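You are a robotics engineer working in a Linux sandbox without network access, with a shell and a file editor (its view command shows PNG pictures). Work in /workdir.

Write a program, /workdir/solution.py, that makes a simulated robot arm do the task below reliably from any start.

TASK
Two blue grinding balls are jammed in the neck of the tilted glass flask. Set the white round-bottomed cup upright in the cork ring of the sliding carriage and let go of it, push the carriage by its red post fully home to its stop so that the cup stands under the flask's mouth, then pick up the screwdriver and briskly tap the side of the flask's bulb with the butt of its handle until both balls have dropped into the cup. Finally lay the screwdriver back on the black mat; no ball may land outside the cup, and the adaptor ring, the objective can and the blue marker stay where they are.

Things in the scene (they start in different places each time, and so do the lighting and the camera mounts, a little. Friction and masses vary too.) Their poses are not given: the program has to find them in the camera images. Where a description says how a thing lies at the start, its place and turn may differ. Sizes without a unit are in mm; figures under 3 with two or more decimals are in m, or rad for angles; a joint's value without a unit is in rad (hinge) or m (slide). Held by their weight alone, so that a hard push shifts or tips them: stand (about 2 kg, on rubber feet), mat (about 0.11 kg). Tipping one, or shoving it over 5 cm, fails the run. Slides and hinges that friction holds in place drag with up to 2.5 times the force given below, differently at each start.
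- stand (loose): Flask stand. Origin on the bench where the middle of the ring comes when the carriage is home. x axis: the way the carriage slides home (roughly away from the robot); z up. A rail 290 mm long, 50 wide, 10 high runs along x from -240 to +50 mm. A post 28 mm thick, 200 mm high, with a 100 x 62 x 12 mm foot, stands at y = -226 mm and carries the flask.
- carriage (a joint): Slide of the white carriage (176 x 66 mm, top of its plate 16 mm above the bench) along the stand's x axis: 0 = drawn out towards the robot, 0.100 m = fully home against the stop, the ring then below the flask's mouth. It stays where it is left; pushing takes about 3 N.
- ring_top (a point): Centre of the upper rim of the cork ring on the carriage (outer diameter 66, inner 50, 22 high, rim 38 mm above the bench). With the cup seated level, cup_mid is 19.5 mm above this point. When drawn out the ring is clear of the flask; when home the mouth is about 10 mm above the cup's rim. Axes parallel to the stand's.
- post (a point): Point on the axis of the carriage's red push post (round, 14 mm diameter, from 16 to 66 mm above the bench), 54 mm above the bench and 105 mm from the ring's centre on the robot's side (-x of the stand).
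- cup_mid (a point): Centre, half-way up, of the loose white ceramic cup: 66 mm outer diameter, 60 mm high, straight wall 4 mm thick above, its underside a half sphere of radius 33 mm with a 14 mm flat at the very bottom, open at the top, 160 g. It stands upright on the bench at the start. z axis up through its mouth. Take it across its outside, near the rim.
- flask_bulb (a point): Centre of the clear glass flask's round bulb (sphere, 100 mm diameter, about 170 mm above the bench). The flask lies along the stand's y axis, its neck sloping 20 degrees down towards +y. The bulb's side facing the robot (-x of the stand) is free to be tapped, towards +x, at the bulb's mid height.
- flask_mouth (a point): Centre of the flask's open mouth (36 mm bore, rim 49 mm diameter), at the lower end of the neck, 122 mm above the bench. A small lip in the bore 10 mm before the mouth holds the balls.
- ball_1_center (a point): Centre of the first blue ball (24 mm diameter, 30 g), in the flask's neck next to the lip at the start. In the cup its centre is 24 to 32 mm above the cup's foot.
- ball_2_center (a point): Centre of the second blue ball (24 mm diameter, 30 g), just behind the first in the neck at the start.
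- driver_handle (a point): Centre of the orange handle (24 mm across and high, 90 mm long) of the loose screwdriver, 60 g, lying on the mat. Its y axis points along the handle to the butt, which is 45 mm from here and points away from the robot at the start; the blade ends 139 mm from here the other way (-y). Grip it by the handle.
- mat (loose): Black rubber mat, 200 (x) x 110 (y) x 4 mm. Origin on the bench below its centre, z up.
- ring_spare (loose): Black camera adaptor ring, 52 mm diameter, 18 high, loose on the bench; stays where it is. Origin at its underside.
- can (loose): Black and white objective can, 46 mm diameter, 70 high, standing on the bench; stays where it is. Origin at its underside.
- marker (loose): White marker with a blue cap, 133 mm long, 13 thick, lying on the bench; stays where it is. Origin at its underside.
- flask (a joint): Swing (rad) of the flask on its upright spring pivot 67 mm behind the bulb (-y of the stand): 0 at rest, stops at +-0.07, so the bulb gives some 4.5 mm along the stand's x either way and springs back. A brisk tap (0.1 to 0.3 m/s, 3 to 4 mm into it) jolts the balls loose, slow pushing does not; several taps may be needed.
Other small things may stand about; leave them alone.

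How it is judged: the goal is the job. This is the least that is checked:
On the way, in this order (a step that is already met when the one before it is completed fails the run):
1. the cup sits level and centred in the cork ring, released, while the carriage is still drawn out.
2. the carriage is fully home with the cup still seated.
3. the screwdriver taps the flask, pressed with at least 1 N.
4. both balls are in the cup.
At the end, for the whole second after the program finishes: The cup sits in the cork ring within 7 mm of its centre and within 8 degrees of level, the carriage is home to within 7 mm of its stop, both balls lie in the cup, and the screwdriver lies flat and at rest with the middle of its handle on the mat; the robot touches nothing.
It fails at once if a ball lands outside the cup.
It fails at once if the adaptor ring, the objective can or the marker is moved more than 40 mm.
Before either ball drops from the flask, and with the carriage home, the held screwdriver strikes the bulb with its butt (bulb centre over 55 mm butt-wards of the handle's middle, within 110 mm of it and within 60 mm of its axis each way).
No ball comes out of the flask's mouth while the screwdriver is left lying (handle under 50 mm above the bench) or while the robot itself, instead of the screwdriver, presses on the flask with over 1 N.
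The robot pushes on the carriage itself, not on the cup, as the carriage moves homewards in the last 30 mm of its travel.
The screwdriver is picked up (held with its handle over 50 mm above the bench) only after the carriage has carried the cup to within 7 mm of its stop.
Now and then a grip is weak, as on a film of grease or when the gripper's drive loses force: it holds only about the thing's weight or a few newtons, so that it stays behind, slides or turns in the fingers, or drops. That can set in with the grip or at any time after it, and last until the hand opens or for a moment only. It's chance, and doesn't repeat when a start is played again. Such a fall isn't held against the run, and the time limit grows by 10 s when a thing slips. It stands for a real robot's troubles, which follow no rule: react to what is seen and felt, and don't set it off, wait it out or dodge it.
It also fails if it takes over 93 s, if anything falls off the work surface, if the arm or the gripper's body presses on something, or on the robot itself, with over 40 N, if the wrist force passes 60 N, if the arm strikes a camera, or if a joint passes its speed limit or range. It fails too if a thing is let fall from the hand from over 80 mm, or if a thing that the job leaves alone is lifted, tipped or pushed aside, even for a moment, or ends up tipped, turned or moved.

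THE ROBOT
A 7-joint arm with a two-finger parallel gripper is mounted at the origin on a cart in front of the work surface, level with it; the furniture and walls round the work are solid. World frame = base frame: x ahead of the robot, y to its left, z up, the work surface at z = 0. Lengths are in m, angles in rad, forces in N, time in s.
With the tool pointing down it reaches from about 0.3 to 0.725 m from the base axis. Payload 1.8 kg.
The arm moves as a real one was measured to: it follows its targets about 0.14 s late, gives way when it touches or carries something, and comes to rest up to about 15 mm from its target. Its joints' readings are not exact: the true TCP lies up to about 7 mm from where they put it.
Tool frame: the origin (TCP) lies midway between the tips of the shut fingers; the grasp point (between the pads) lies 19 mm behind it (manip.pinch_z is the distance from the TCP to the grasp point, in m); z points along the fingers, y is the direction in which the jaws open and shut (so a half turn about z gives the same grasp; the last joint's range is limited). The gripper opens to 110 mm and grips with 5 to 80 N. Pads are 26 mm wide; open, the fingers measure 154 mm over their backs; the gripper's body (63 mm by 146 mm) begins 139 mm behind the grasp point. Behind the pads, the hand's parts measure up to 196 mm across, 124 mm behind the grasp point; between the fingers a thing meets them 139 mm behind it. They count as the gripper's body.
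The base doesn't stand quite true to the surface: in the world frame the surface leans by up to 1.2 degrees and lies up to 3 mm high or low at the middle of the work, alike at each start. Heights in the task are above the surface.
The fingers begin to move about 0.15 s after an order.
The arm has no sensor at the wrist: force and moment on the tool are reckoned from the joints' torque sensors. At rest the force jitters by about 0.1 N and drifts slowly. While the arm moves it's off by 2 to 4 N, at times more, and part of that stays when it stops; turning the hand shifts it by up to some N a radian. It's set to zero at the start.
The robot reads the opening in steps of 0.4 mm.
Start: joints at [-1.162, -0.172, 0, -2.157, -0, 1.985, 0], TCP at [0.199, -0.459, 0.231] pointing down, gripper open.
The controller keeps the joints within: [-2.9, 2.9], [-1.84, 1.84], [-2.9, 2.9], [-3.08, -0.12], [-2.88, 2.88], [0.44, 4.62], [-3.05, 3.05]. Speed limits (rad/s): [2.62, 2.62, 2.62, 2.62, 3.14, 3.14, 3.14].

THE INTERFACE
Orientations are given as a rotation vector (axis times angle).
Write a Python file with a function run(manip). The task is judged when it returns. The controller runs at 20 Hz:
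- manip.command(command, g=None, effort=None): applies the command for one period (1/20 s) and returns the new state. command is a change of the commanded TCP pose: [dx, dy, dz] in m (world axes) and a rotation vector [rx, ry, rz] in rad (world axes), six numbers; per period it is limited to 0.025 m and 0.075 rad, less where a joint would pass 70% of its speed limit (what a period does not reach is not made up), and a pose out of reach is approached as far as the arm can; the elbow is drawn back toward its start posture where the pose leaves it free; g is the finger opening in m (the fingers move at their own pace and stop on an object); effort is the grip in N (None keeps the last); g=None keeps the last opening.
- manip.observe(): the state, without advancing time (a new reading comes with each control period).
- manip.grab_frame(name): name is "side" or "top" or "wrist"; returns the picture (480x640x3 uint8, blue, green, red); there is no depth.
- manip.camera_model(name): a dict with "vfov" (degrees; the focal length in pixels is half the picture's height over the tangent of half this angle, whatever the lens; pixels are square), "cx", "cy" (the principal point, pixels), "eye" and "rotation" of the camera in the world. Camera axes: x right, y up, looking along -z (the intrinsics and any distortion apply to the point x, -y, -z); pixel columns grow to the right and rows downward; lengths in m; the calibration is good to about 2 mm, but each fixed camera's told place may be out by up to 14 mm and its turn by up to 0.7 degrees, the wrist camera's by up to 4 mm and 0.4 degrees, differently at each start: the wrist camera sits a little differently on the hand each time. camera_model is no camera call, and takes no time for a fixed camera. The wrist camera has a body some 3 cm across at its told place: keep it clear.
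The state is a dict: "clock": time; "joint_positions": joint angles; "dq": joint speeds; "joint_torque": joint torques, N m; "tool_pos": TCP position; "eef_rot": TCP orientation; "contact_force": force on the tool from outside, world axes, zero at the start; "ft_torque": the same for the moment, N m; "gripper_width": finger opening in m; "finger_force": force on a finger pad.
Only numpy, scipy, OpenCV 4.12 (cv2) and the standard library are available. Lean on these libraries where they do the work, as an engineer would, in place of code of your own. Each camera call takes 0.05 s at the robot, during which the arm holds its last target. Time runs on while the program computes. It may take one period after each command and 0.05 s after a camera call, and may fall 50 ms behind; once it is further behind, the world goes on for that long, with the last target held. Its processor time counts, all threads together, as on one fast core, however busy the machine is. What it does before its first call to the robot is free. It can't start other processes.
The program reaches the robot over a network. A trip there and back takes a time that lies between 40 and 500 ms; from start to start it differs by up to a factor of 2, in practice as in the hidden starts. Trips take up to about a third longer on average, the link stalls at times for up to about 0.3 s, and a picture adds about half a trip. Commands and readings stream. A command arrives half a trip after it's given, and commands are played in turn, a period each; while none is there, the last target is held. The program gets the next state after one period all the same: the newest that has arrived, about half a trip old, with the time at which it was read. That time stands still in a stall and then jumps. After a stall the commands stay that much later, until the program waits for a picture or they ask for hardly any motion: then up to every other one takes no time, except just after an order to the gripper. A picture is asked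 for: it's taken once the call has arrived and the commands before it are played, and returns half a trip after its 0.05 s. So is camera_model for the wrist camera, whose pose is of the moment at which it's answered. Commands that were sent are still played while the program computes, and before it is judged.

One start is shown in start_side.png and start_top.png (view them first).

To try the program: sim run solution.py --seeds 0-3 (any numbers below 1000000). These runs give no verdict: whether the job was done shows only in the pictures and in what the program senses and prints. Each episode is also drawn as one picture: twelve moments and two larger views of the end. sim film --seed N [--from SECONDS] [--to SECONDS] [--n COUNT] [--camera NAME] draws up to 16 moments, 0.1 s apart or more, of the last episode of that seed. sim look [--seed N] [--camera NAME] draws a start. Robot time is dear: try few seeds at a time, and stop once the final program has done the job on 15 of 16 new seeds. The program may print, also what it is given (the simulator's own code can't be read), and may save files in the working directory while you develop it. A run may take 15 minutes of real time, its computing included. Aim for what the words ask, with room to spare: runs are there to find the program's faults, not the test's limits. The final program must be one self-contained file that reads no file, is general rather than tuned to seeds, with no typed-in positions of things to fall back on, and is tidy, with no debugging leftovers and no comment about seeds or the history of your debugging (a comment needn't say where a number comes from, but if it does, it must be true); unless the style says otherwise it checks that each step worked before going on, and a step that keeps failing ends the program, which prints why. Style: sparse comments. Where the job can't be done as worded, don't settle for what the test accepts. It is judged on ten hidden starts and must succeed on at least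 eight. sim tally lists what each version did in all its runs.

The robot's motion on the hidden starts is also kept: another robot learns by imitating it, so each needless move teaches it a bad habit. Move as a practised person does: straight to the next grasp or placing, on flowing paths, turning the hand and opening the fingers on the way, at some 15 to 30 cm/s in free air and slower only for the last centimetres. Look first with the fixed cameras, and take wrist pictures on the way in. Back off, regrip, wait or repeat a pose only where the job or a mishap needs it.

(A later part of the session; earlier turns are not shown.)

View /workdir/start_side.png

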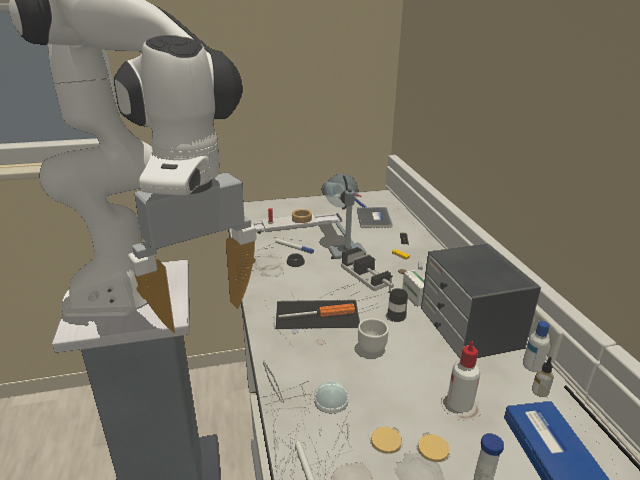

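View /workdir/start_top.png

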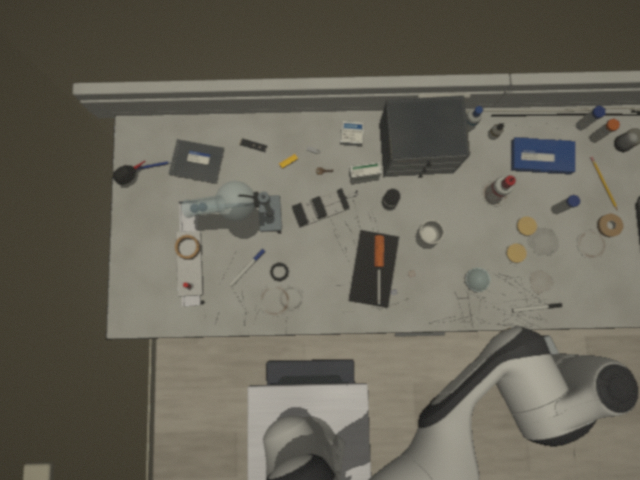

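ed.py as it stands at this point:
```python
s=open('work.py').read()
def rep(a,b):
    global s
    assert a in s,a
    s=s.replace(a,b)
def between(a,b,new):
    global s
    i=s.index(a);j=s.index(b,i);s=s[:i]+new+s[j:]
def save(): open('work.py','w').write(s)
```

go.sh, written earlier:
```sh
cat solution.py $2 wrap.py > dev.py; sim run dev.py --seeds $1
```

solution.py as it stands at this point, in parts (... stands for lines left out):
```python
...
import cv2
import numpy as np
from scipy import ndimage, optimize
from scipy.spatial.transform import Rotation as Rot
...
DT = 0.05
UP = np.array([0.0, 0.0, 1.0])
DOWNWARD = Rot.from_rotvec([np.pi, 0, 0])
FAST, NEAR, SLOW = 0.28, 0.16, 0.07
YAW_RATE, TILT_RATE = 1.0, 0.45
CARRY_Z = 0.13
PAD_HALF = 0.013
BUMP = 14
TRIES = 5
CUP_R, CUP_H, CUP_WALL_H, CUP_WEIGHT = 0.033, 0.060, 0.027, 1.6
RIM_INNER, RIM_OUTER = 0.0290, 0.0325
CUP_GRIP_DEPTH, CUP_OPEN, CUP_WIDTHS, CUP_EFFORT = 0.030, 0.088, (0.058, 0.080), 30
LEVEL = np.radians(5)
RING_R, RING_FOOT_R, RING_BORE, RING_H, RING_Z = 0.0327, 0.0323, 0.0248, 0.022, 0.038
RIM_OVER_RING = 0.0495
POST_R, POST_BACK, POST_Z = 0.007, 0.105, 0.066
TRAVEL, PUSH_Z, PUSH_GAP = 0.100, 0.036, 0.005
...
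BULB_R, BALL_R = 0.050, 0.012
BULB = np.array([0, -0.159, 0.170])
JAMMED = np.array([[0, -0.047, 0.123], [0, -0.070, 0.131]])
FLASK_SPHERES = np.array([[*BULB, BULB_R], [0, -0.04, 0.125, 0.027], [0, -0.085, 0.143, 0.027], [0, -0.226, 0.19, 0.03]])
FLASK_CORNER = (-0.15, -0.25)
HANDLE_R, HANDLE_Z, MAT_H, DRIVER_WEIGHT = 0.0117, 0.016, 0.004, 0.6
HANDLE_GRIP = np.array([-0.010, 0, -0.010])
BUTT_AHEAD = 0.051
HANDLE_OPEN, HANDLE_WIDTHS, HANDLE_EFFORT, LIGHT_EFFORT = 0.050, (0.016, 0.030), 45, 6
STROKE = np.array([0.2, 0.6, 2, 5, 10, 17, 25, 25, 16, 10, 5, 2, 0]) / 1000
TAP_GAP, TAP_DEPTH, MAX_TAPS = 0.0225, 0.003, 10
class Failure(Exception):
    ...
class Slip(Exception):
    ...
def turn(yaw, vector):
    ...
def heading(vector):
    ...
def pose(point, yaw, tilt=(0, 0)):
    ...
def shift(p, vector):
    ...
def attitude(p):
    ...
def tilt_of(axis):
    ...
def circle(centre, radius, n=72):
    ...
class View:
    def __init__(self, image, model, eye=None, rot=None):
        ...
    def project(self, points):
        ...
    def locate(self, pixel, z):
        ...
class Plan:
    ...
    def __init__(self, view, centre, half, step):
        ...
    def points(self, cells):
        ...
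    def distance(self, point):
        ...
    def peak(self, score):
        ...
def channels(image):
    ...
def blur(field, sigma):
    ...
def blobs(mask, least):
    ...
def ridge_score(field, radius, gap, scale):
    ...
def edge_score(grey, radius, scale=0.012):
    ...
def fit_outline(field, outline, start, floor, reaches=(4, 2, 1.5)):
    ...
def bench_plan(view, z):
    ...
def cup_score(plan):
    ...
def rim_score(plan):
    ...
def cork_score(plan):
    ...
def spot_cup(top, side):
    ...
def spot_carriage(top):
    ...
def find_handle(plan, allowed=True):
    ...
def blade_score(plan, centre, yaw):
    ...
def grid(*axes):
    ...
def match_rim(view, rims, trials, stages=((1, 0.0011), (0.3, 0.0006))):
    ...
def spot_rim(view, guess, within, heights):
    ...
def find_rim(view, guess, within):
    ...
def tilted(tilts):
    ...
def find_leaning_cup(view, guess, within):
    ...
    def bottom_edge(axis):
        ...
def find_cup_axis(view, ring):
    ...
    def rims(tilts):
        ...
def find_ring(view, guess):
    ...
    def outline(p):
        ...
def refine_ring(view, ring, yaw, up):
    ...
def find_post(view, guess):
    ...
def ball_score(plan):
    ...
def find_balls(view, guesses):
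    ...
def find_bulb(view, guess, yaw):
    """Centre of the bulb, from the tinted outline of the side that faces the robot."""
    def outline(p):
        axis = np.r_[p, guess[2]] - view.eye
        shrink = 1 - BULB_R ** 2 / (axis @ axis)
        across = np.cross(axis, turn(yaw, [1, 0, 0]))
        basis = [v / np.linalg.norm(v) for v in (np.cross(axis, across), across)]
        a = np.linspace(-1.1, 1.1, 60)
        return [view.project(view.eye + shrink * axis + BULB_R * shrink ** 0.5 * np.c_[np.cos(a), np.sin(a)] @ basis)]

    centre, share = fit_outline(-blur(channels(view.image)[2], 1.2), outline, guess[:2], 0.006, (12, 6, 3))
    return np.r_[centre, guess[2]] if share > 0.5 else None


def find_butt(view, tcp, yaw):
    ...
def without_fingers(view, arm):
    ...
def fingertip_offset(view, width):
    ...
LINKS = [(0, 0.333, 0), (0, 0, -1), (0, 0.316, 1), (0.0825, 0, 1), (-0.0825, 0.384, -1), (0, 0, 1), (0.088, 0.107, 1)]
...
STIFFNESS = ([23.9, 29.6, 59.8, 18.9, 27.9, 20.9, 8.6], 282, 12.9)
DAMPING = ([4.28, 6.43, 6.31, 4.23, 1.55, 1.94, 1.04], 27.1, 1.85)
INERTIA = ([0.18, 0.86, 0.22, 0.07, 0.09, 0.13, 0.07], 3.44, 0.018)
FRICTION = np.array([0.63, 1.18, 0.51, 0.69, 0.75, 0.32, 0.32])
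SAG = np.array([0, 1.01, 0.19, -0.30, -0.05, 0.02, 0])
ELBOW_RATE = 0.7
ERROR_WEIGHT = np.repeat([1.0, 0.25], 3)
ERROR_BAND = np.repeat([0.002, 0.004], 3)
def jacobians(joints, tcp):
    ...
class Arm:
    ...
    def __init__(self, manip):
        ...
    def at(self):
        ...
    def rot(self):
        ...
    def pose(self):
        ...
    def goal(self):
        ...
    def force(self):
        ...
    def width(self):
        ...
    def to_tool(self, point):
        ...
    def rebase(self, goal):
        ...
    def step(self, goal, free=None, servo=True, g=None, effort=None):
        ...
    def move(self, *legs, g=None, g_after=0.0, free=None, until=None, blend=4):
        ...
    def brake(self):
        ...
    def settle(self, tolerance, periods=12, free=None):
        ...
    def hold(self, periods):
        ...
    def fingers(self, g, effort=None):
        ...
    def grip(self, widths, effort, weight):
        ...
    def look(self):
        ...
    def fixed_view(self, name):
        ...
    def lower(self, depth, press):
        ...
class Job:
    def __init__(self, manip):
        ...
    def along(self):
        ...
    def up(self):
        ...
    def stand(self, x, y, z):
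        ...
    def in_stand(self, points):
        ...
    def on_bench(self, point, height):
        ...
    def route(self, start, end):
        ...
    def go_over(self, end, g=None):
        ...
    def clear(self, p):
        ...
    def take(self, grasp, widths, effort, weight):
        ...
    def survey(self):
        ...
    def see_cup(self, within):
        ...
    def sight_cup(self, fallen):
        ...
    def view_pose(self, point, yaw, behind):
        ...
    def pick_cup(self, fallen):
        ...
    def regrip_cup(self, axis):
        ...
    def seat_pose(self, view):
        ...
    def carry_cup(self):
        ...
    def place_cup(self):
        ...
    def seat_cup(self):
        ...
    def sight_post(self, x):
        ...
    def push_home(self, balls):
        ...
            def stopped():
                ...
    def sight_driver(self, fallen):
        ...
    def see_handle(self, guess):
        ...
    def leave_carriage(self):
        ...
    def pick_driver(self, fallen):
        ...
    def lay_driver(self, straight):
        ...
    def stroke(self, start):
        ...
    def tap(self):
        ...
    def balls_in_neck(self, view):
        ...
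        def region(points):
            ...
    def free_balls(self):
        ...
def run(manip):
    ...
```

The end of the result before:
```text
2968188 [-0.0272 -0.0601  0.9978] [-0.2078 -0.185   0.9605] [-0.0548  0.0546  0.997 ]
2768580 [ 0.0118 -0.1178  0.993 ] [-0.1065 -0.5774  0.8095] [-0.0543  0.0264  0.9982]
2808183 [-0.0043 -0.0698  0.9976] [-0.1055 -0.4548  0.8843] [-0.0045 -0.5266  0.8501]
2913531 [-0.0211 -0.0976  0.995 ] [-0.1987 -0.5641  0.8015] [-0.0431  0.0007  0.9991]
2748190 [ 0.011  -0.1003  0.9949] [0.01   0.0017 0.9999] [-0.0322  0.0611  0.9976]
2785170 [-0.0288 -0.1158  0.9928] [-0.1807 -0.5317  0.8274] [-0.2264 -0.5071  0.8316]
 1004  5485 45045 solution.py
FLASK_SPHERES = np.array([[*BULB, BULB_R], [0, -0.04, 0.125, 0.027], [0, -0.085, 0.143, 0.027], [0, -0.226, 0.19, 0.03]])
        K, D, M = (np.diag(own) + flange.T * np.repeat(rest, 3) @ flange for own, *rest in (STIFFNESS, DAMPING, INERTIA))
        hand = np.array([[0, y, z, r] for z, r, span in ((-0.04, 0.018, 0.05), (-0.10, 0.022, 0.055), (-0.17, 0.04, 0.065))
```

```bash
cd /workdir; cat > injD.py <<'E'
_fb=Job.free_balls
def fb(self):
    _fb(self);self.go_over(self.stand(-.15,.0165,.22));self.arm.hold(5);v=self.arm.look();ring=self.stand(0,0,RING_Z)[:3]
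    a=self.yaw+np.pi+np.linspace(-.8,.8,50);arc=ring-RING_H*self.up+RING_FOOT_R*np.c_[np.cos(a),np.sin(a),0*a]
    o,sh=fit_outline(channels(v.image)[1],lambda p:[v.project(arc+np.r_[p,0])],[0,0],.06,(6,3,2))
    print('FINAL',o,sh,find_cup_axis(v,ring+np.r_[o,0]),self.up)
Job.free_balls=fb
E
sh go.sh 13-16 injD.py | grep -v "^      [hb]\|ring off"
```

```bash
cd /workdir; sed -n '1,85p' solution.py; echo ......; grep -n "^def \|^class \|    def " solution.py | awk -F'[(:]' '{printf "%s:%s,", $1,$2}' | tr -s ' '
```

```bash
cd /workdir; sed -n '/^class Arm/,$p' solution.py
```

```text
seed 13: ran (33.94 s, 0.12 s of it while the program computed)
  peaks (forces smoothed over 0.04 s; joint_speed as a share of its limit): {'wrist_N': 8.0, 'joint_speed': 0.34}
  printed:
      rim score 1.51
    cup [ 0.5747 -0.3921  0.0602] [0. 0. 1.]
      rim score 1.42
      rim score 1.4
    seat [0.5288 0.3221 0.0495] [ 0.0001  0.0001 -0.0005 -0.0011 -0.0006 -0.0027]
      rim score 1.46
    axis [-0.0164 -0.0405  0.999 ] 1.6948166717580233
      rim score 1.05
    travel 0.0931 left -0.0016 x 0.0022 axis [-0.0661 -0.0888  0.9938]
    blue 0.052 2525 1455
    butt [ 0.0501 -0.0004 -0.0103]
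    bulb share 0.9833333333333333 [-0.0015  0.0001  0.    ]
    gap 0.0225 depth 0.0037
    blue 0.052 0 1968
    butt [ 0.0501 -0.0004 -0.0104]
    laid [-0.0002  0.0011  0.    ]
      rim score 1.23
    FINAL [ 0.0022 -0.0005] 1.0 [-0.099  -0.0052  0.9951] [ 0.     -0.0159  1.    ]
    done
    id 3018562
seed 14: ran (31.22 s, 0.11 s of it while the program computed)
  peaks (forces smoothed over 0.04 s; joint_speed as a share of its limit): {'wrist_N': 7.81, 'joint_speed': 0.28}
  printed:
      rim score 1.5
    cup [ 0.5597 -0.3538  0.06  ] [0. 0. 1.]
      rim score 1.41
      rim score 1.4
    seat [0.5278 0.3271 0.0478] [ 0.0004 -0.0002  0.0013 -0.0016 -0.0014 -0.0018]
      rim score 1.39
    axis [ 0.0039 -0.0566  0.9984] 2.428729611883187
      rim score 1.2
    travel 0.0831 left -0.0023 x 0.003 axis [-0.0155 -0.1096  0.9939]
    blue 0.052 2600 1590
    butt [ 0.0509 -0.0007 -0.0061]
    bulb share 0.8 [-0.0018 -0.0003  0.    ]
    gap 0.0225 depth 0.0032
    blue 0.052 0 2675
    butt [ 0.051  -0.0007 -0.0068]
    laid [-0.      0.0009  0.    ]
      rim score 1.38
    FINAL [0.0025 0.0013] 1.0 [-0.0685 -0.0112  0.9976] [ 0.     -0.0144  1.    ]
    done
    id 2768316
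seed 15: ran (32.78 s, 0.11 s of it while the program computed)
  peaks (forces smoothed over 0.04 s; joint_speed as a share of its limit): {'wrist_N': 7.07, 'joint_speed': 0.33}
  printed:
      rim score 1.3
    cup [ 0.5196 -0.4202  0.0571] [0. 0. 1.]
      rim score 1.33
      rim score 1.33
    seat [0.5082 0.3262 0.0485] [ 0.0009 -0.0007  0.0025 -0.0022 -0.0018 -0.0023]
      rim score 1.3
    axis [ 0.0008 -0.0583  0.9983] 2.3106839047587897
      rim score 1.26
    travel 0.0845 left -0.0003 x 0.0008 axis [-0.015  -0.1077  0.9941]
    blue 0.054 2374 1675
    butt [ 0.0513 -0.0005 -0.0079]
    bulb share 0.7166666666666667 [-0.0027 -0.0003  0.    ]
    gap 0.0225 depth 0.0025
    blue 0.054 0 1223
    butt [ 0.0512 -0.0006 -0.0067]
    laid [-0.001   0.0005  0.    ]
      rim score 1.39
    FINAL [ 0.0002 -0.0007] 0.94 [-0.092   0.02    0.9956] [ 0.    -0.018  1.   ]
    done
    id 2861544
seed 16: ran (33.4 s, 0.05 s of it while the program computed)
  peaks (forces smoothed over 0.04 s; joint_speed as a share of its limit): {'wrist_N': 7.02, 'joint_speed': 0.31}
  printed:
      rim score 1.35
    cup [ 0.5084 -0.3867  0.059 ] [0. 0. 1.]
      rim score 1.36
      rim score 1.36
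    seat [0.4718 0.3797 0.049 ] [ 0.0008 -0.0003  0.0026 -0.0014 -0.0019 -0.0019]
      rim score 1.33
    axis [ 0.     -0.0487  0.9988] 1.8990525285854702
      rim score 1.19
    travel 0.0954 left -0.0008 x 0.0018 axis [ 0.0001 -0.1329  0.9911]
    blue 0.054 2663 1576
    butt [ 0.0522 -0.0004 -0.0133]
    bulb share 1.0 [-0.0038 -0.0009  0.    ]
    gap 0.0225 depth 0.0029
    blue 0.054 0 1610
    butt [ 0.0523 -0.0004 -0.0131]
    laid [0.0009 0.0011 0.    ]
      rim score 1.38
    FINAL [ 0.0012 -0.0015] 0.66 [-0.07   -0.0004  0.9975] [ 0.     -0.0156  1.    ]
    done
    id 2697160
seed 13 drawn, picture: /workdir/pics/film_45_13.png
seed 14 drawn, picture: /workdir/pics/film_45_14.png
seed 15 drawn, picture: /workdir/pics/film_45_15.png
seed 16 drawn, picture: /workdir/pics/film_45_16.png
4 run
```

```text
"""Seat the cup, push the carriage home, tap the two balls out of the flask, put the screwdriver back."""
import cv2
import numpy as np
from scipy import ndimage, optimize
from scipy.spatial.transform import Rotation as Rot

cv2.setNumThreads(1)

DT = 0.05
UP = np.array([0.0, 0.0, 1.0])
DOWNWARD = Rot.from_rotvec([np.pi, 0, 0])
FAST, NEAR, SLOW = 0.28, 0.16, 0.07
YAW_RATE, TILT_RATE = 1.0, 0.45
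CARRY_Z = 0.13
PAD_HALF = 0.013
BUMP = 14
TRIES = 5

CUP_R, CUP_H, CUP_WALL_H, CUP_WEIGHT = 0.033, 0.060, 0.027, 1.6
RIM_INNER, RIM_OUTER = 0.0290, 0.0325
CUP_GRIP_DEPTH, CUP_OPEN, CUP_WIDTHS, CUP_EFFORT = 0.030, 0.088, (0.058, 0.080), 30
LEVEL = np.radians(5)
RING_R, RING_FOOT_R, RING_BORE, RING_H, RING_Z = 0.0327, 0.0323, 0.0248, 0.022, 0.038
RIM_OVER_RING = 0.0495
POST_R, POST_BACK, POST_Z = 0.007, 0.105, 0.066
TRAVEL, PUSH_Z, PUSH_GAP = 0.100, 0.036, 0.005

# The flask, in the stand's frame.
BULB_R, BALL_R = 0.050, 0.012
BULB = np.array([0, -0.159, 0.170])
JAMMED = np.array([[0, -0.047, 0.123], [0, -0.070, 0.131]])
FLASK_SPHERES = np.array([[*BULB, BULB_R], [0, -0.04, 0.125, 0.027], [0, -0.085, 0.143, 0.027], [0, -0.226, 0.19, 0.03]])
FLASK_CORNER = (-0.15, -0.25)

HANDLE_R, HANDLE_Z, MAT_H, DRIVER_WEIGHT = 0.0117, 0.016, 0.004, 0.6
HANDLE_GRIP = np.array([-0.010, 0, -0.010])
BUTT_AHEAD = 0.051
HANDLE_OPEN, HANDLE_WIDTHS, HANDLE_EFFORT, LIGHT_EFFORT = 0.050, (0.016, 0.030), 45, 6
STROKE = np.array([0.2, 0.6, 2, 5, 10, 17, 25, 25, 16, 10, 5, 2, 0]) / 1000
TAP_GAP, TAP_DEPTH, MAX_TAPS = 0.0225, 0.003, 10


class Failure(Exception):
    pass


class Slip(Exception):
    pass


def turn(yaw, vector):
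    return Rot.from_euler("z", yaw).apply(vector)


def heading(vector):
    return np.arctan2(vector[1], vector[0])


def pose(point, yaw, tilt=(0, 0)):
    return np.r_[point, tilt, yaw]


def shift(p, vector):
    return np.r_[p[:3] + vector, p[3:]]


def attitude(p):
    return Rot.from_euler("zxy", [p[5], p[3], p[4]]) * DOWNWARD


def tilt_of(axis):
    """The hand's tilt that follows an axis, as far as the fingers stay off the bench."""
    tilt = np.arcsin([-axis[1], axis[0]])
    return tilt / max(1, np.linalg.norm(tilt) / 0.45)


def circle(centre, radius, n=72):
    a = np.arange(n) * 2 * np.pi / n
    return centre + radius * np.c_[np.cos(a), np.sin(a), np.zeros(n)]


# ---------------------------------------------------------------- vision

class View:
    def __init__(self, image, model, eye=None, rot=None):
......
43:class Failure,47:class Slip,51:def turn,55:def heading,59:def pose,63:def shift,67:def attitude,71:def tilt_of,77:def circle,84:class View,85: def __init__,93: def project,97: def locate,102:class Plan,105: def __init__,114: def points,117: def distance,121: def peak,125:def channels,131:def blur,135:def blobs,141:def ridge_score,153:def edge_score,164:def fit_outline,184:def bench_plan,190:def cup_score,197:def rim_score,201:def cork_score,205:def spot_cup,213:def spot_carriage,224:def find_handle,240:def blade_score,248:def grid,252:def match_rim,270:def spot_rim,278:def find_rim,288:def tilted,292:def find_leaning_cup,306: def bottom_edge,318:def find_cup_axis,320: def rims,329:def find_ring,333: def outline,344:def refine_ring,353:def find_post,365:def ball_score,373:def find_balls,380:def find_bulb,382: def outline,394:def find_butt,411:def without_fingers,423:def fingertip_offset,453:def jacobians,464:class Arm,467: def __init__,481: def at,485: def rot,489: def pose,494: def goal,498: def force,502: def width,505: def to_tool,508: def rebase,511: def step,549: def move,565: def brake,570: def settle,577: def hold,581: def fingers,593: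 def grip,606: def look,617: def fixed_view,620: def lower,631:class Job,632: def __init__,647: def along,651: def up,656: def stand,660: def in_stand,663: def on_bench,668: def route,678: def go_over,685: def clear,694: def take,703: def survey,710: def see_cup,715: def sight_cup,733: def view_pose,739: def pick_cup,749: def regrip_cup,758: def seat_pose,765: def carry_cup,778: def place_cup,788: def seat_cup,819: def sight_post,826: def push_home,835: def stopped,855: def sight_driver,870: def see_handle,875: def leave_carriage,881: def pick_driver,896: def lay_driver,919: def stroke,929: def tap,956: def balls_in_neck,959: def region,976: def free_balls,996:def run,
```

```text
class Arm:
    """Poses are [x, y, z, tilt about x, tilt about y, yaw]."""

    def __init__(self, manip):
        self.manip = manip
        self.state = manip.observe()
        self.sent = self.start = self.pose
        self.rebase(self.pose)
        self.slide, self.drift = np.zeros(7), np.zeros(6)
        self.late, self.held, self.weight = 0.0, None, 0.0
        self.camera = manip.camera_model("wrist")
        self.camera_rot = self.rot.inv() * Rot.from_rotvec(self.camera["rotation"])
        self.camera_at = self.to_tool(self.camera["eye"])
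        view = View(manip.grab_frame("wrist"), self.camera, self.camera_at, self.camera_rot)
        self.camera_at = self.camera_at + fingertip_offset(view, self.width)

    @property
    def at(self):
        return np.array(self.state["tool_pos"])

    @property
    def rot(self):
        return Rot.from_rotvec(self.state["eef_rot"])

    @property
    def pose(self):
        yaw, *tilt = (self.rot * DOWNWARD.inv()).as_euler("zxy")
        return pose(self.at, yaw, tilt)

    @property
    def goal(self):
        return self.goals[-1]

    @property
    def force(self):
        return np.array(self.state["contact_force"])

    @property
    def width(self):
        return self.state["gripper_width"]

    def to_tool(self, point):
        return self.rot.inv().apply(point - self.at)

    def rebase(self, goal):
        self.goals = [goal] * 14

    def step(self, goal, free=None, servo=True, g=None, effort=None):
        """One period along the path. The target leads it by what the soft, sticky joints need;
        the remaining error is fed back, except along the direction free."""
        J, flange = jacobians(self.state["joint_positions"], self.at)
        K, D, M = (np.diag(own) + flange.T * np.repeat(rest, 3) @ flange for own, *rest in (STIFFNESS, DAMPING, INERTIA))
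        inverse, now = np.linalg.pinv(J), self.pose
        due = np.array(self.goals[-5 - int(self.late):-2])
        error = servo * (np.clip(now, due.min(0), due.max(0)) - now) * ERROR_WEIGHT / (1 + self.late / 3)
        if free is not None:
            error[:3] -= free * (error[:3] @ free)
        self.drift = np.clip(0.97 * self.drift + 0.1 * error, -0.003, 0.003) if servo else self.drift

        before, middle = self.goals[-2:]
        if not self.late and np.linalg.norm(goal - due[0]) < 0.02:
            # A lasting error means that the controller's target is not where it was sent.
            self.sent = self.sent - 0.1 * (error - error.clip(-ERROR_BAND, ERROR_BAND))
        elbow = (inverse @ J - np.eye(7))[:, 2] * ELBOW_RATE * self.state["joint_positions"][2]
        speed = inverse @ ((goal - before) / (2 * DT) + 3.0 * error) + elbow
        acceleration = inverse @ (goal - 2 * middle + before) / DT ** 2
        self.slide += np.clip(np.tanh(speed / 0.012) - self.slide, -0.8, 0.8)
        torque = M @ acceleration + D @ speed + 0.9 * FRICTION * self.slide - SAG + J[2] * self.weight
        change = middle + self.drift + J @ np.linalg.solve(K, torque) - self.sent
        # Stay inside the controller's limits, since it does not make up what it cuts off.
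        change /= max(1, np.linalg.norm(change[:3]) / 0.024, np.linalg.norm(change[3:]) / 0.07,
                      abs(inverse @ change).max() / 0.085)

        target, clock = self.sent + change, self.state["clock"]
        twist = (attitude(target) * attitude(self.sent).inv()).as_rotvec()
        self.state = self.manip.command(np.r_[change[:3], twist], g, effort)
        self.sent, self.goals = target, self.goals[1:] + [goal]
        if self.state["clock"] == clock:
            self.late = min(self.late + 1, 8)
        elif np.linalg.norm(change) < 0.001:
            self.late = max(self.late - 0.5, 0)
        if self.held is not None and self.width < self.held:
            self.held, self.weight = None, 0.0
            raise Slip

    def move(self, *legs, g=None, g_after=0.0, free=None, until=None, blend=4):
        """Follow (pose, speed) legs with rounded corners; True if until() stopped the move."""
        path, last = [self.goal[None]], self.goal
        for goal, speed in legs:
            way = goal - last
            seconds = max(np.linalg.norm(way[:3]) / speed, np.linalg.norm(way[3:5]) / TILT_RATE, abs(way[5]) / YAW_RATE)
            path.append(np.linspace(last, goal, max(round(seconds / DT), 1) + 1)[1:])
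            last = goal
        window = np.hanning(2 * blend + 3)
        path = np.pad(np.vstack(path), ((blend - 1, blend), (0, 0)), mode="edge")
        for k, goal in enumerate(ndimage.convolve1d(path, window / window.sum(), axis=0, mode="nearest")):
            self.step(goal, free, g=g if k == round(g_after / DT) else None)
            if until is not None and until():
                return True
        return False

    def brake(self):
        speed = self.goal - self.goals[-2]
        for share in (0.8, 0.6, 0.4, 0.2, 0):
            self.step(self.goal + share * speed)

    def settle(self, tolerance, periods=12, free=None):
        for _ in range(periods):
            error = self.goal[:3] - self.at
            if np.linalg.norm(error if free is None else np.cross(error, free)) < tolerance:
                break
            self.step(self.goal, free)

    def hold(self, periods):
        for _ in range(periods):
            self.step(self.goal)

    def fingers(self, g, effort=None):
        """Open or shut, until the fingers arrive or stop on something."""
        self.held, self.weight = None, 0.0
        start = self.width
        self.step(self.goal, UP, g=g, effort=effort)
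        for _ in range(30):
            before, clock = self.width, self.state["clock"]
            self.step(self.goal, UP)
            still = self.state["clock"] > clock + DT / 2 and abs(self.width - before) < 0.0005
            if (still and self.width < start - 0.003) or abs(self.width - g) < 0.003:
                break

    def grip(self, widths, effort, weight):
        opening = self.width
        self.fingers(0.0, effort)
        if self.state["finger_force"] < effort / 3:
            self.hold(2)
        if self.state["finger_force"] < effort / 3:
            print("the grip feels weak")
            self.fingers(opening)
            self.fingers(0.0, effort)
        if not widths[0] < self.width < widths[1]:
            raise Slip
        self.held, self.weight = widths[0], weight

    def look(self):
        for _ in range(10):
            before, clock = self.at, self.state["clock"]
            self.step(self.goal)
            if self.state["clock"] > clock and np.linalg.norm(self.at - before) < 0.0008:
                break
        image = self.manip.grab_frame("wrist")
        self.state, self.late = self.manip.observe(), 0.0
        self.rebase(self.goal)
        return View(image, self.camera, self.at + self.rot.apply(self.camera_at), self.rot * self.camera_rot)

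    def fixed_view(self, name):
        return View(self.manip.grab_frame(name), self.manip.camera_model(name))

    def lower(self, depth, press):
        """Go down by at most depth, until the load is taken with press newtons."""
        before = self.force[2]
        landed = self.move((shift(self.goal, -depth * UP), 0.025), free=UP, blend=1,
                           until=lambda: self.force[2] - before > press)
        self.rebase(np.r_[self.goal[:2], self.at[2] - 0.001, self.goal[3:]])
        return landed


# ---------------------------------------------------------------- job

class Job:
    def __init__(self, manip):
        self.arm = Arm(manip)
        top = self.arm.fixed_view("top")
        self.cup = spot_cup(top, self.arm.fixed_view("side"))
        self.ring, self.yaw = spot_carriage(top)
        self.driver = find_handle(*bench_plan(top, HANDLE_Z))
        if self.cup is None or self.driver is None:
            raise Failure("the cup or the screwdriver is not to be seen")
        self.travel = TRAVEL
        self.levels = {}
        self.rest = None
        self.blue = None
        self.emptied = False

    @property
    def along(self):
        return turn(self.yaw, [1, 0, 0])

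    @property
    def up(self):
        """The bench's normal."""
        (y0, z0), (y1, z1) = self.levels.values()
        return np.array([0, -(z1 - z0) / (y1 - y0), 1]) if abs(y1 - y0) > 0.3 else UP

    def stand(self, x, y, z):
        """A pose in the stand's frame."""
        return pose(self.ring + turn(self.yaw, [x + self.travel, y, z - RING_Z]), self.yaw)

    def in_stand(self, points):
        return turn(-self.yaw, points - self.stand(0, 0, 0)[:3])

    def on_bench(self, point, height):
        """The point at this height over the bench, whose lean is known from what was measured on it."""
        level = np.interp(point[1], *zip(*sorted(self.levels.values()))) if self.levels else 0.0
        return np.r_[point[:2], level + height]

    def route(self, start, end):
        """Legs from start to end that pass in front of the flask."""
        a, b = sorted((self.in_stand(start[:3]), self.in_stand(end[:3])), key=lambda p: p[1])
        x, y = FLASK_CORNER
        if a[1] < y < b[1]:
            crossing = a + (b - a) * (y - a[1]) / (b[1] - a[1])
            if crossing[0] > x:
                return [(self.stand(x, y, crossing[2]), FAST), (end, FAST)]
        return [(end, FAST)]

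    def go_over(self, end, g=None):
        """Rise clear of the things on the bench, then travel to end."""
        start = self.arm.goal.copy()
        start[2] = max(start[2], self.on_bench(start, CARRY_Z)[2])
        rise = [(start, 0.22)] if start[2] > self.arm.goal[2] + 0.02 else []
        self.arm.move(*rise, *self.route(start, end), g=g)

    def clear(self, p):
        """Whether fingers, hand and camera keep clear of the flask on the way down to pose p."""
        hand = np.array([[0, y, z, r] for z, r, span in ((-0.04, 0.018, 0.05), (-0.10, 0.022, 0.055), (-0.17, 0.04, 0.065))
                         for y in (-span, 0, span)] + [[*self.arm.camera_at, 0.035]])
        parts = self.in_stand(p[:3] + attitude(p).apply(hand[:, :3]))
        offsets = parts[:, None] - FLASK_SPHERES[:, :3]
        offsets[..., 2] = offsets[..., 2].clip(0)
        return (np.linalg.norm(offsets, axis=2) > hand[:, 3:] + FLASK_SPHERES[:, 3]).all()

    def take(self, grasp, widths, effort, weight):
        arm, back = self.arm, attitude(grasp).apply(-UP)
        idle = arm.force
        if arm.move((shift(grasp, 0.06 * back), NEAR), (shift(grasp, 0.02 * back), 0.14), (grasp, SLOW),
                    until=lambda: np.linalg.norm(arm.force - idle) > BUMP):
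            arm.rebase(arm.pose)
        arm.settle(0.002)
        arm.grip(widths, effort, weight)

    def survey(self):
        """Get out of the fixed cameras' way."""
        self.go_over(self.arm.start)
        return self.arm.fixed_view("top")

    # ---- cup

    def see_cup(self, within):
        view = self.arm.look()
        rim = find_rim(view, self.cup, within)
        return find_leaning_cup(view, self.cup, within) if rim is None else (rim, UP)

    def sight_cup(self, fallen):
        """Bring the wrist camera over the cup; returns its rim's centre and its axis once it is still."""
        for _ in range(4):
            self.go_over(self.view_pose(self.cup, heading(self.cup) / 2, 0.04), g=CUP_OPEN)
            found = self.see_cup(0.16 if fallen else 0.07)
            for _ in range(6 if fallen else 0):
                self.arm.hold(5)
                last, found = found, self.see_cup(0.16)
                if not (last or found) or (last and found and np.linalg.norm((found[0] - last[0])[:2]) < 0.002):
                    break
            if found and np.linalg.norm((found[0] - self.cup)[:2]) < 0.07:
                return found
            rim = found[0] if found else spot_cup(self.survey(), self.arm.fixed_view("side"))
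            if rim is None:
                break
            self.cup = self.on_bench(rim, CUP_H)
        raise Failure("the cup is not to be found standing on the bench")

    def view_pose(self, point, yaw, behind):
        low = pose(self.on_bench(point, CARRY_Z) + turn(yaw, [-behind, 0, 0]), yaw)
        while not self.clear(low):
            low = shift(low, -0.02 * self.along)
        return low

    def pick_cup(self, fallen):
        rim, axis = self.sight_cup(fallen)
        self.levels.setdefault("cup", (rim[1], rim[2] - CUP_H))
        grasps = (pose(rim - CUP_GRIP_DEPTH * axis, self.arm.goal[5] + a, share * tilt_of(axis))
                  for share in (1, 0.5, 0) for a in (0, 0.5, -0.5, 1, -1, 1.5, -1.5))
        grasp = next(filter(self.clear, grasps), None)
        if grasp is None:
            raise Failure("the cup stands too close to the flask to be taken")
        self.take(grasp, CUP_WIDTHS, CUP_EFFORT, CUP_WEIGHT)

    def regrip_cup(self, axis):
        """Take the cup that sits askew between the open fingers, and hold it level just over the ring."""
        middle = self.ring + (RIM_OVER_RING - CUP_GRIP_DEPTH) * UP
        grasps = (pose(middle, self.yaw, share * tilt_of(axis)) for share in (1, 0.7, 0.4))
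        self.arm.move((next(filter(self.clear, grasps), pose(middle, self.yaw)), SLOW))
        self.arm.settle(0.002)
        self.arm.grip(CUP_WIDTHS, CUP_EFFORT, CUP_WEIGHT)
        self.arm.move((shift(self.arm.goal, 0.01 * UP), 0.05), (pose(middle + 0.01 * UP, self.yaw), SLOW))

    def seat_pose(self, view):
        """Where the hand seats the cup, given how the cup hangs in the fingers."""
        arm = self.arm
        rim = find_rim(view, arm.at + (CUP_GRIP_DEPTH - 0.006) * UP, 0.02)
        held = CUP_GRIP_DEPTH * UP if rim is None else DOWNWARD.apply(arm.to_tool(rim))
        return pose(self.ring + RIM_OVER_RING * self.up - turn(self.yaw, held), self.yaw)

    def carry_cup(self):
        arm = self.arm
        self.go_over(self.stand(-self.travel - 0.045, 0, 0.125))
        view = arm.look()
        ring = find_ring(view, self.ring)
        if ring is None:
            # A cup that has only just dropped may hide it.
            arm.hold(6)
            raise Failure("the wrist camera does not see the cork ring")
        self.ring, self.levels["ring"] = ring, (ring[1], ring[2] - RING_Z)
        seat = self.seat_pose(view)
        arm.move((shift(seat, 0.035 * UP), NEAR), (shift(seat, 0.009 * UP), 0.09))

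    def place_cup(self):
        arm = self.arm
        view = arm.look()
        self.ring = refine_ring(view, self.ring, self.yaw, self.up)
        seat = self.seat_pose(view)
        arm.move((shift(seat, 0.004 * UP), 0.03), blend=1)
        arm.settle(0.0008, free=UP)
        arm.lower(0.018, 3.5)
        arm.fingers(CUP_OPEN)

    def seat_cup(self):
        arm, axis = self.arm, None
        for attempt in range(TRIES):
            try:
                if axis is None:
                    self.pick_cup(fallen=attempt > 0)
                    self.carry_cup()
                else:
                    self.regrip_cup(axis)
                self.place_cup()
            except Slip:
                print("the cup slipped from the fingers")
                self.cup, axis = self.on_bench(arm.at, CUP_H), None
                arm.brake()
                continue
            arm.hold(2)
            view = arm.look()
            self.ring = refine_ring(view, self.ring, self.yaw, self.up)
            axis = find_cup_axis(view, self.ring)
            if axis is None:
                self.cup = self.on_bench(self.ring, CUP_H)
            elif np.linalg.norm(axis - self.up) < LEVEL:
                balls = find_balls(view, [self.stand(*ball)[:3] for ball in JAMMED])
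                if balls is None:
                    raise Failure("the balls are not to be seen in the flask")
                return balls
            print("the cup does not sit level in the ring")
        raise Failure("the cup could not be seated")

    # ---- carriage

    def sight_post(self, x):
        view = self.arm.look()
        post = find_post(view, self.stand(x - POST_BACK, 0, POST_Z)[:3])
        if post is None:
            raise Failure("the wrist camera does not see the red post")
        return post, view

    def push_home(self, balls):
        arm, touch = self.arm, -POST_BACK - POST_R - PAD_HALF
        arm.move((self.stand(touch - self.travel - 0.025, 0, PUSH_Z + 0.012), 0.18))
        arm.step(arm.goal, g=PUSH_GAP)
        self.yaw = heading(self.ring - self.sight_post(-self.travel)[0])
        left = self.travel = (balls - self.ring) @ self.along
        for _ in range(3):
            trail, idle = [], arm.force

            def stopped():
                clock, x = arm.state["clock"], self.in_stand(arm.at)[0] - touch
                trail.append((clock, x))
                stalled = x > -0.003 and x - np.interp(clock - 0.07, *zip(*trail)) < 0.0005
                return stalled or x > 0.004 or (idle - arm.force) @ self.along > BUMP

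            legs = [(-left - 0.008, 0.08), (-left + 0.004, 0.05), (max(0, 0.005 - left), 0.10), (0.05, 0.03)]
            arm.move(*((self.stand(touch + x, 0, PUSH_Z), speed) for x, speed in legs), free=self.along, until=stopped)
            arm.rebase(pose(arm.at, self.yaw))
            post, view = self.sight_post(self.in_stand(arm.at)[0] - touch)
            left = -self.in_stand(post)[0] - POST_BACK
            axis = find_cup_axis(view, post + POST_BACK * self.along + (RING_Z - POST_Z) * self.up)
            if axis is None or np.linalg.norm(axis - self.up) > 3 * LEVEL:
                raise Failure("the cup has not stayed seated on the way home")
            if left < 0.003:
                return
        raise Failure("the carriage does not go home")

    # ---- screwdriver

    def sight_driver(self, fallen):
        arm = self.arm
        for _ in range(4):
            guess = self.on_bench(self.driver[0], HANDLE_Z)
            if fallen:
                self.go_over(self.view_pose(guess, np.clip(self.driver[1], -2, 2), 0.055), g=HANDLE_OPEN)
                arm.hold(4)
            found = self.see_handle(guess)
            if found is not None and np.linalg.norm(found[0] - guess) < 0.07:
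                return found
            self.driver, fallen = found or find_handle(*bench_plan(self.survey(), HANDLE_Z)), True
            if self.driver is None:
                break
        raise Failure("the screwdriver is not to be found")

    def see_handle(self, guess):
        view = self.arm.look()
        view.image = without_fingers(view, self.arm)
        return find_handle(Plan(view, guess, 0.17, 0.001))

    def leave_carriage(self):
        back = shift(self.arm.goal, turn(self.yaw, [-0.025, 0, 0.02]))
        high = shift(back, turn(self.yaw, [-0.005, -0.03, 0.07]))
        over = self.view_pose(*self.driver, 0.055)
        self.arm.move((back, NEAR), (high, FAST), *self.route(high, over), g=HANDLE_OPEN, g_after=0.5)

    def pick_driver(self, fallen):
        """Take the screwdriver; False if only a slanting grip would keep clear of the flask."""
        centre, yaw = self.driver = self.sight_driver(fallen)
        point = centre + turn(yaw, HANDLE_GRIP)
        if self.rest is None:
            self.rest = pose(point, yaw)
        elif np.linalg.norm(point - self.rest[:3]) > 0.05:
            point = point - MAT_H * UP
        leans = [-lean * np.array([-self.along[1], self.along[0]]) for lean in (0, 0.15, 0.3, 0.45)]
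        grasp = next(filter(self.clear, (pose(point, yaw, tilt) for tilt in leans)), None)
        if grasp is None or abs(yaw - heading(point)) > 2.7:
            raise Failure("the screwdriver lies where the hand cannot take it")
        self.take(grasp, HANDLE_WIDTHS, HANDLE_EFFORT, DRIVER_WEIGHT)
        return not grasp[3:5].any()

    def lay_driver(self, straight):
        """Lay the screwdriver where it was found; True if it is then seen lying there."""
        arm, rest, idle = self.arm, self.rest, self.arm.force
        arc = [(0, 0.115), (0, 0.03)] if straight else [(-0.10, 0.16), (-0.045, 0.115), (-0.01, 0.05)]
        high, *down = (shift(rest, turn(rest[5], [x, 0, z])) for x, z in arc)
        legs = self.route(arm.goal, high)
        if not straight:
            # Held lightly, it turns flat as it meets the mat.
            arm.move(*legs)
            arm.step(arm.goal, g=0.0, effort=LIGHT_EFFORT)
            legs = []
        legs += [(p, 0.2 if straight else 0.1) for p in down] + [(shift(rest, 0.004 * UP), SLOW)]
        if arm.move(*legs, until=lambda: arm.at[2] < high[2] - 0.02 and arm.force[2] - idle[2] > BUMP):
            arm.rebase(arm.pose)
        else:
            arm.lower(0.014, 2.5)
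        arm.fingers(HANDLE_OPEN)
        centre = rest[:3] - turn(rest[5], HANDLE_GRIP)
        arm.move((shift(arm.goal, 0.04 * UP), NEAR), (self.view_pose(centre, rest[5], 0.055), FAST))
        found = self.see_handle(centre)
        self.driver = found or (centre, rest[5])
        return found is not None and np.linalg.norm(found[0] - centre) < 0.02

    def stroke(self, start):
        """One tap from start; returns how far the hand went."""
        arm, lead = self.arm, self.arm.goal - start
        reach = {}
        for k, x in enumerate(STROKE):
            arm.step(shift(start, x * self.along) + lead * max(0, 1 - (k + 1) / 5), servo=False)
            reach[arm.state["clock"]] = (arm.at - start[:3]) @ self.along
        arm.hold(9)
        return max(reach.values()) if len(reach) == len(STROKE) else None

    def tap(self):
        """Tap until the neck is empty; False if the screwdriver has shifted in the fingers."""
        arm = self.arm
        bulb = self.stand(*BULB)[:3]
        gap = TAP_GAP
        self.go_over(pose(bulb - (BULB_R + gap + BUTT_AHEAD) * self.along + HANDLE_GRIP[2] * UP, self.yaw))
        for taps in range(MAX_TAPS + 1):
            view = arm.look()
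            self.emptied = not self.balls_in_neck(view)
            butt = find_butt(view, arm.at, self.yaw)
            if butt is None or np.linalg.norm(arm.to_tool(butt) - [BUTT_AHEAD, 0, HANDLE_GRIP[2]]) > 0.015:
                return False
            if self.emptied:
                return True
            if taps == MAX_TAPS:
                break
            seen = find_bulb(view, bulb, self.yaw)
            bulb = bulb if seen is None else seen
            start = pose(bulb - (BULB_R + gap) * self.along - (butt - arm.at), self.yaw)
            if np.linalg.norm(start - arm.goal) > 0.006:
                arm.move((start, SLOW), blend=2)
            reach = self.stroke(start)
            if reach is not None:
                gap += np.clip(reach - gap - TAP_DEPTH - 0.0003 * taps, -0.002, 0.002)
            gap = max(gap, TAP_GAP - 0.006)
        raise Failure("the balls do not come loose")

    def balls_in_neck(self, view):
        warm = blur(channels(view.image)[1], 1.5)

        def region(points):
            hull = cv2.convexHull(np.rint(view.project(points)).astype(np.int32))
            return cv2.fillConvexPoly(np.zeros(warm.shape, np.uint8), hull, 1) > 0

        first, second = (self.stand(*ball)[:3] for ball in JAMMED)
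        neck = region(np.vstack([circle(first, BALL_R), circle(second, BALL_R)]))
        cup = region(circle(self.stand(0, 0, RING_Z + RIM_OVER_RING)[:3], CUP_R))
        blueness = np.median(warm[region(circle(second + 1.1 * (second - first), 0.008))]) - warm
        if self.blue is None:
            self.blue = 0.55 * np.median(blueness[neck])
        blue = blueness > self.blue
        if (blue & neck & ~cup).sum() > 60 or (neck & ~cup).sum() < 300:
            return True
        if (blue & cup).sum() < 100:
            raise Failure("the flask is empty, but no ball shows in the cup")
        return False

    def free_balls(self):
        arm, fallen = self.arm, False
        self.leave_carriage()
        for _ in range(TRIES):
            try:
                straight, fallen = self.pick_driver(fallen), False
                if self.emptied or not straight:
                    arm.move((shift(arm.goal, attitude(arm.goal).apply(-0.12 * UP)), 0.22))
                else:
                    straight = self.tap()
                if self.lay_driver(straight) and self.emptied:
                    return
                print("the screwdriver has to be taken afresh")
            except Slip:
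                print("the screwdriver slipped from the fingers")
                self.driver, fallen = (arm.at, arm.pose[5]), True
                arm.brake()
        raise Failure("the screwdriver keeps slipping")


def run(manip):
    try:
        job = Job(manip)
        balls = job.seat_cup()
        job.push_home(balls)
        job.free_balls()
        print("done")
    except Failure as failure:
        print("stopped:", failure)
```

```bash
cd /workdir; cat > injD.py <<'E'
_fb=Job.free_balls;_ph=Job.push_home
def insp(self,x,tag):
    self.go_over(self.stand(x-.15,.0165,.22));self.arm.hold(5);v=self.arm.look();ring=self.stand(x,0,RING_Z)[:3]
    a=self.yaw+np.pi+np.linspace(-.8,.8,50);arc=ring-RING_H*self.up+RING_FOOT_R*np.c_[np.cos(a),np.sin(a),0*a]
    o,sh=fit_outline(channels(v.image)[1],lambda p:[v.project(arc+np.r_[p,0])],[0,0],.06,(6,3,2))
    post=find_post(v,self.stand(x-.105,0,POST_Z)[:3])
    print('INSP',tag,o,sh,find_cup_axis(v,ring+np.r_[o,0]),find_cup_axis(v,post+.105*self.along-.028*self.up))
def ph(self,balls):
    self.arm.move((self.stand(-self.travel-.15,0,.06),.2));insp(self,-self.travel,'seated');_ph(self,balls)
    self.arm.move((self.stand(-.15,0,.05),.2));insp(self,0,'pushed');self.arm.move((self.stand(-.15,0,.08),.2))
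def fb(self):
    _fb(self);insp(self,0,'final')
Job.free_balls=fb;Job.push_home=ph
E
sh go.sh 13-15 injD.py | grep "INSP\|axis\|seed"
```

```text
seed 13: ran (39.64 s, 0.07 s of it while the program computed)
    axis [-0.0123 -0.0426  0.999 ] 1.6980065968102058
    INSP seated [-0.0003  0.0015] 1.0 [-0.0324 -0.0525  0.9981] [-0.0744  0.0958  0.9926]
    travel 0.0933 left -0.0012 x 0.002 axis [-0.0562 -0.0654  0.9963]
    INSP pushed [0.0018 0.0007] 1.0 [-0.047  -0.0513  0.9976] [-0.0472 -0.0633  0.9969]
    INSP final [ 0.0021 -0.0001] 1.0 [-0.0825  0.012   0.9965] [-0.0697 -0.0014  0.9976]
seed 14: ran (14.55 s)
    axis [ 0.0013 -0.0558  0.9984] 2.3640331905811776
        print('INSP',tag,o,sh,find_cup_axis(v,ring+np.r_[o,0]),find_cup_axis(v,post+.105*self.along-.028*self.up))
seed 15: ran (38.61 s, 0.07 s of it while the program computed)
    axis [ 0.0015 -0.0535  0.9986] 2.02741385072587
    INSP seated [-0.0007  0.0015] 0.92 [-0.0535 -0.0184  0.9984] [-0.0174  0.1056  0.9943]
    travel 0.0848 left 0.0 x 0.0007 axis [-0.0188 -0.0799  0.9966]
    INSP pushed [-0.0003  0.0004] 0.88 [-0.0527 -0.0124  0.9985] [-0.0157 -0.0598  0.9981]
    INSP final [0.0002 0.    ] 0.9 [-0.103   0.0278  0.9943] [-0.0663 -0.0218  0.9976]
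seed 13 drawn, picture: /workdir/pics/film_48_13.png
seed 14 drawn, picture: /workdir/pics/film_48_14.png
seed 15 drawn, picture: /workdir/pics/film_48_15.png
```

```bash
cd /workdir; python3 - <<'E'
from ed import *
rep("LEVEL = np.radians(5)\n","LEVEL, UNSEATED = np.radians([4, 15])\n");rep("3 * LEVEL","UNSEATED")
rep("FLASK_SPHERES = np.array([[*BULB, BULB_R], [0, -0.04, 0.125, 0.027], [0, -0.085, 0.143, 0.027], [0, -0.226, 0.19, 0.03]])","FLASK_SPHERES = np.array([[*BULB, BULB_R], [0, -0.04, 0.125, 0.027],\n                          [0, -0.085, 0.143, 0.027], [0, -0.226, 0.19, 0.03]])")
rep("@ flange for own, *rest in","@ flange\n                   for own, *rest in")
between("        hand = np.array([[0, y, z, r]","        parts =","""        tiers = (-0.04, 0.018, 0.05), (-0.10, 0.022, 0.055), (-0.17, 0.04, 0.065)
        hand = np.array([[0, y, z, r] for z, r, span in tiers for y in (-span, 0, span)]
                        + [[*self.arm.camera_at, 0.035]])
""")
between("        landed = self.move(","\n\n# ---","""        self.move((shift(self.goal, -depth * UP), 0.025), free=UP, blend=1,
                  until=lambda: self.force[2] - before > press)
        self.rebase(np.r_[self.goal[:2], self.at[2] - 0.001, self.goal[3:]])
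""")
rep("if share > 0.5 else None","if share > 0.5 and np.linalg.norm(centre - guess[:2]) < 0.008 else None")
rep('print("done")','print("done: the flask is empty and the screwdriver is back on the mat")')
save()
E
grep -v "# DBG" work.py > solution.py; awk 'length>120' solution.py; grep -n "print" solution.py; sim run solution.py --seeds 100-105
```

```text
601:            print("the grip feels weak")
801:                print("the cup slipped from the fingers")
816:            print("the cup does not sit level in the ring")
990:                print("the screwdriver has to be taken afresh")
992:                print("the screwdriver slipped from the fingers")
1004:        print("done: the flask is empty and the screwdriver is back on the mat")
1006:        print("stopped:", failure)
seed 100: ran (33.51 s)
  peaks (forces smoothed over 0.04 s; joint_speed as a share of its limit): {'wrist_N': 8.33, 'joint_speed': 0.27}
  printed:
    the screwdriver slipped from the fingers
    done: the flask is empty and the screwdriver is back on the mat
seed 101: ran (29.78 s)
  peaks (forces smoothed over 0.04 s; joint_speed as a share of its limit): {'wrist_N': 10.28, 'joint_speed': 0.34}
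  printed:
    done: the flask is empty and the screwdriver is back on the mat
seed 102: ran (29.5 s)
  peaks (forces smoothed over 0.04 s; joint_speed as a share of its limit): {'wrist_N': 8.41, 'joint_speed': 0.28}
  printed:
    done: the flask is empty and the screwdriver is back on the mat
seed 103: ran (30.64 s)
  peaks (forces smoothed over 0.04 s; joint_speed as a share of its limit): {'wrist_N': 10.55, 'joint_speed': 0.27}
  printed:
    done: the flask is empty and the screwdriver is back on the mat
seed 104: ran (31.73 s)
  peaks (forces smoothed over 0.04 s; joint_speed as a share of its limit): {'wrist_N': 9.82, 'joint_speed': 0.35}
  printed:
    done: the flask is empty and the screwdriver is back on the mat
seed 105: ran (29.79 s, 0.05 s of it while the program computed)
  peaks (forces smoothed over 0.04 s; joint_speed as a share of its limit): {'wrist_N': 10.26, 'joint_speed': 0.35}
  printed:
    done: the flask is empty and the screwdriver is back on the mat
seed 100 drawn, picture: /workdir/pics/film_54_100.png
seed 101 drawn, picture: /workdir/pics/film_54_101.png
seed 102 drawn, picture: /workdir/pics/film_54_102.png
seed 103 drawn, picture: /workdir/pics/film_54_103.png
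seed 104 drawn, picture: /workdir/pics/film_54_104.png
seed 105 drawn, picture: /workdir/pics/film_54_105.png
6 run
```

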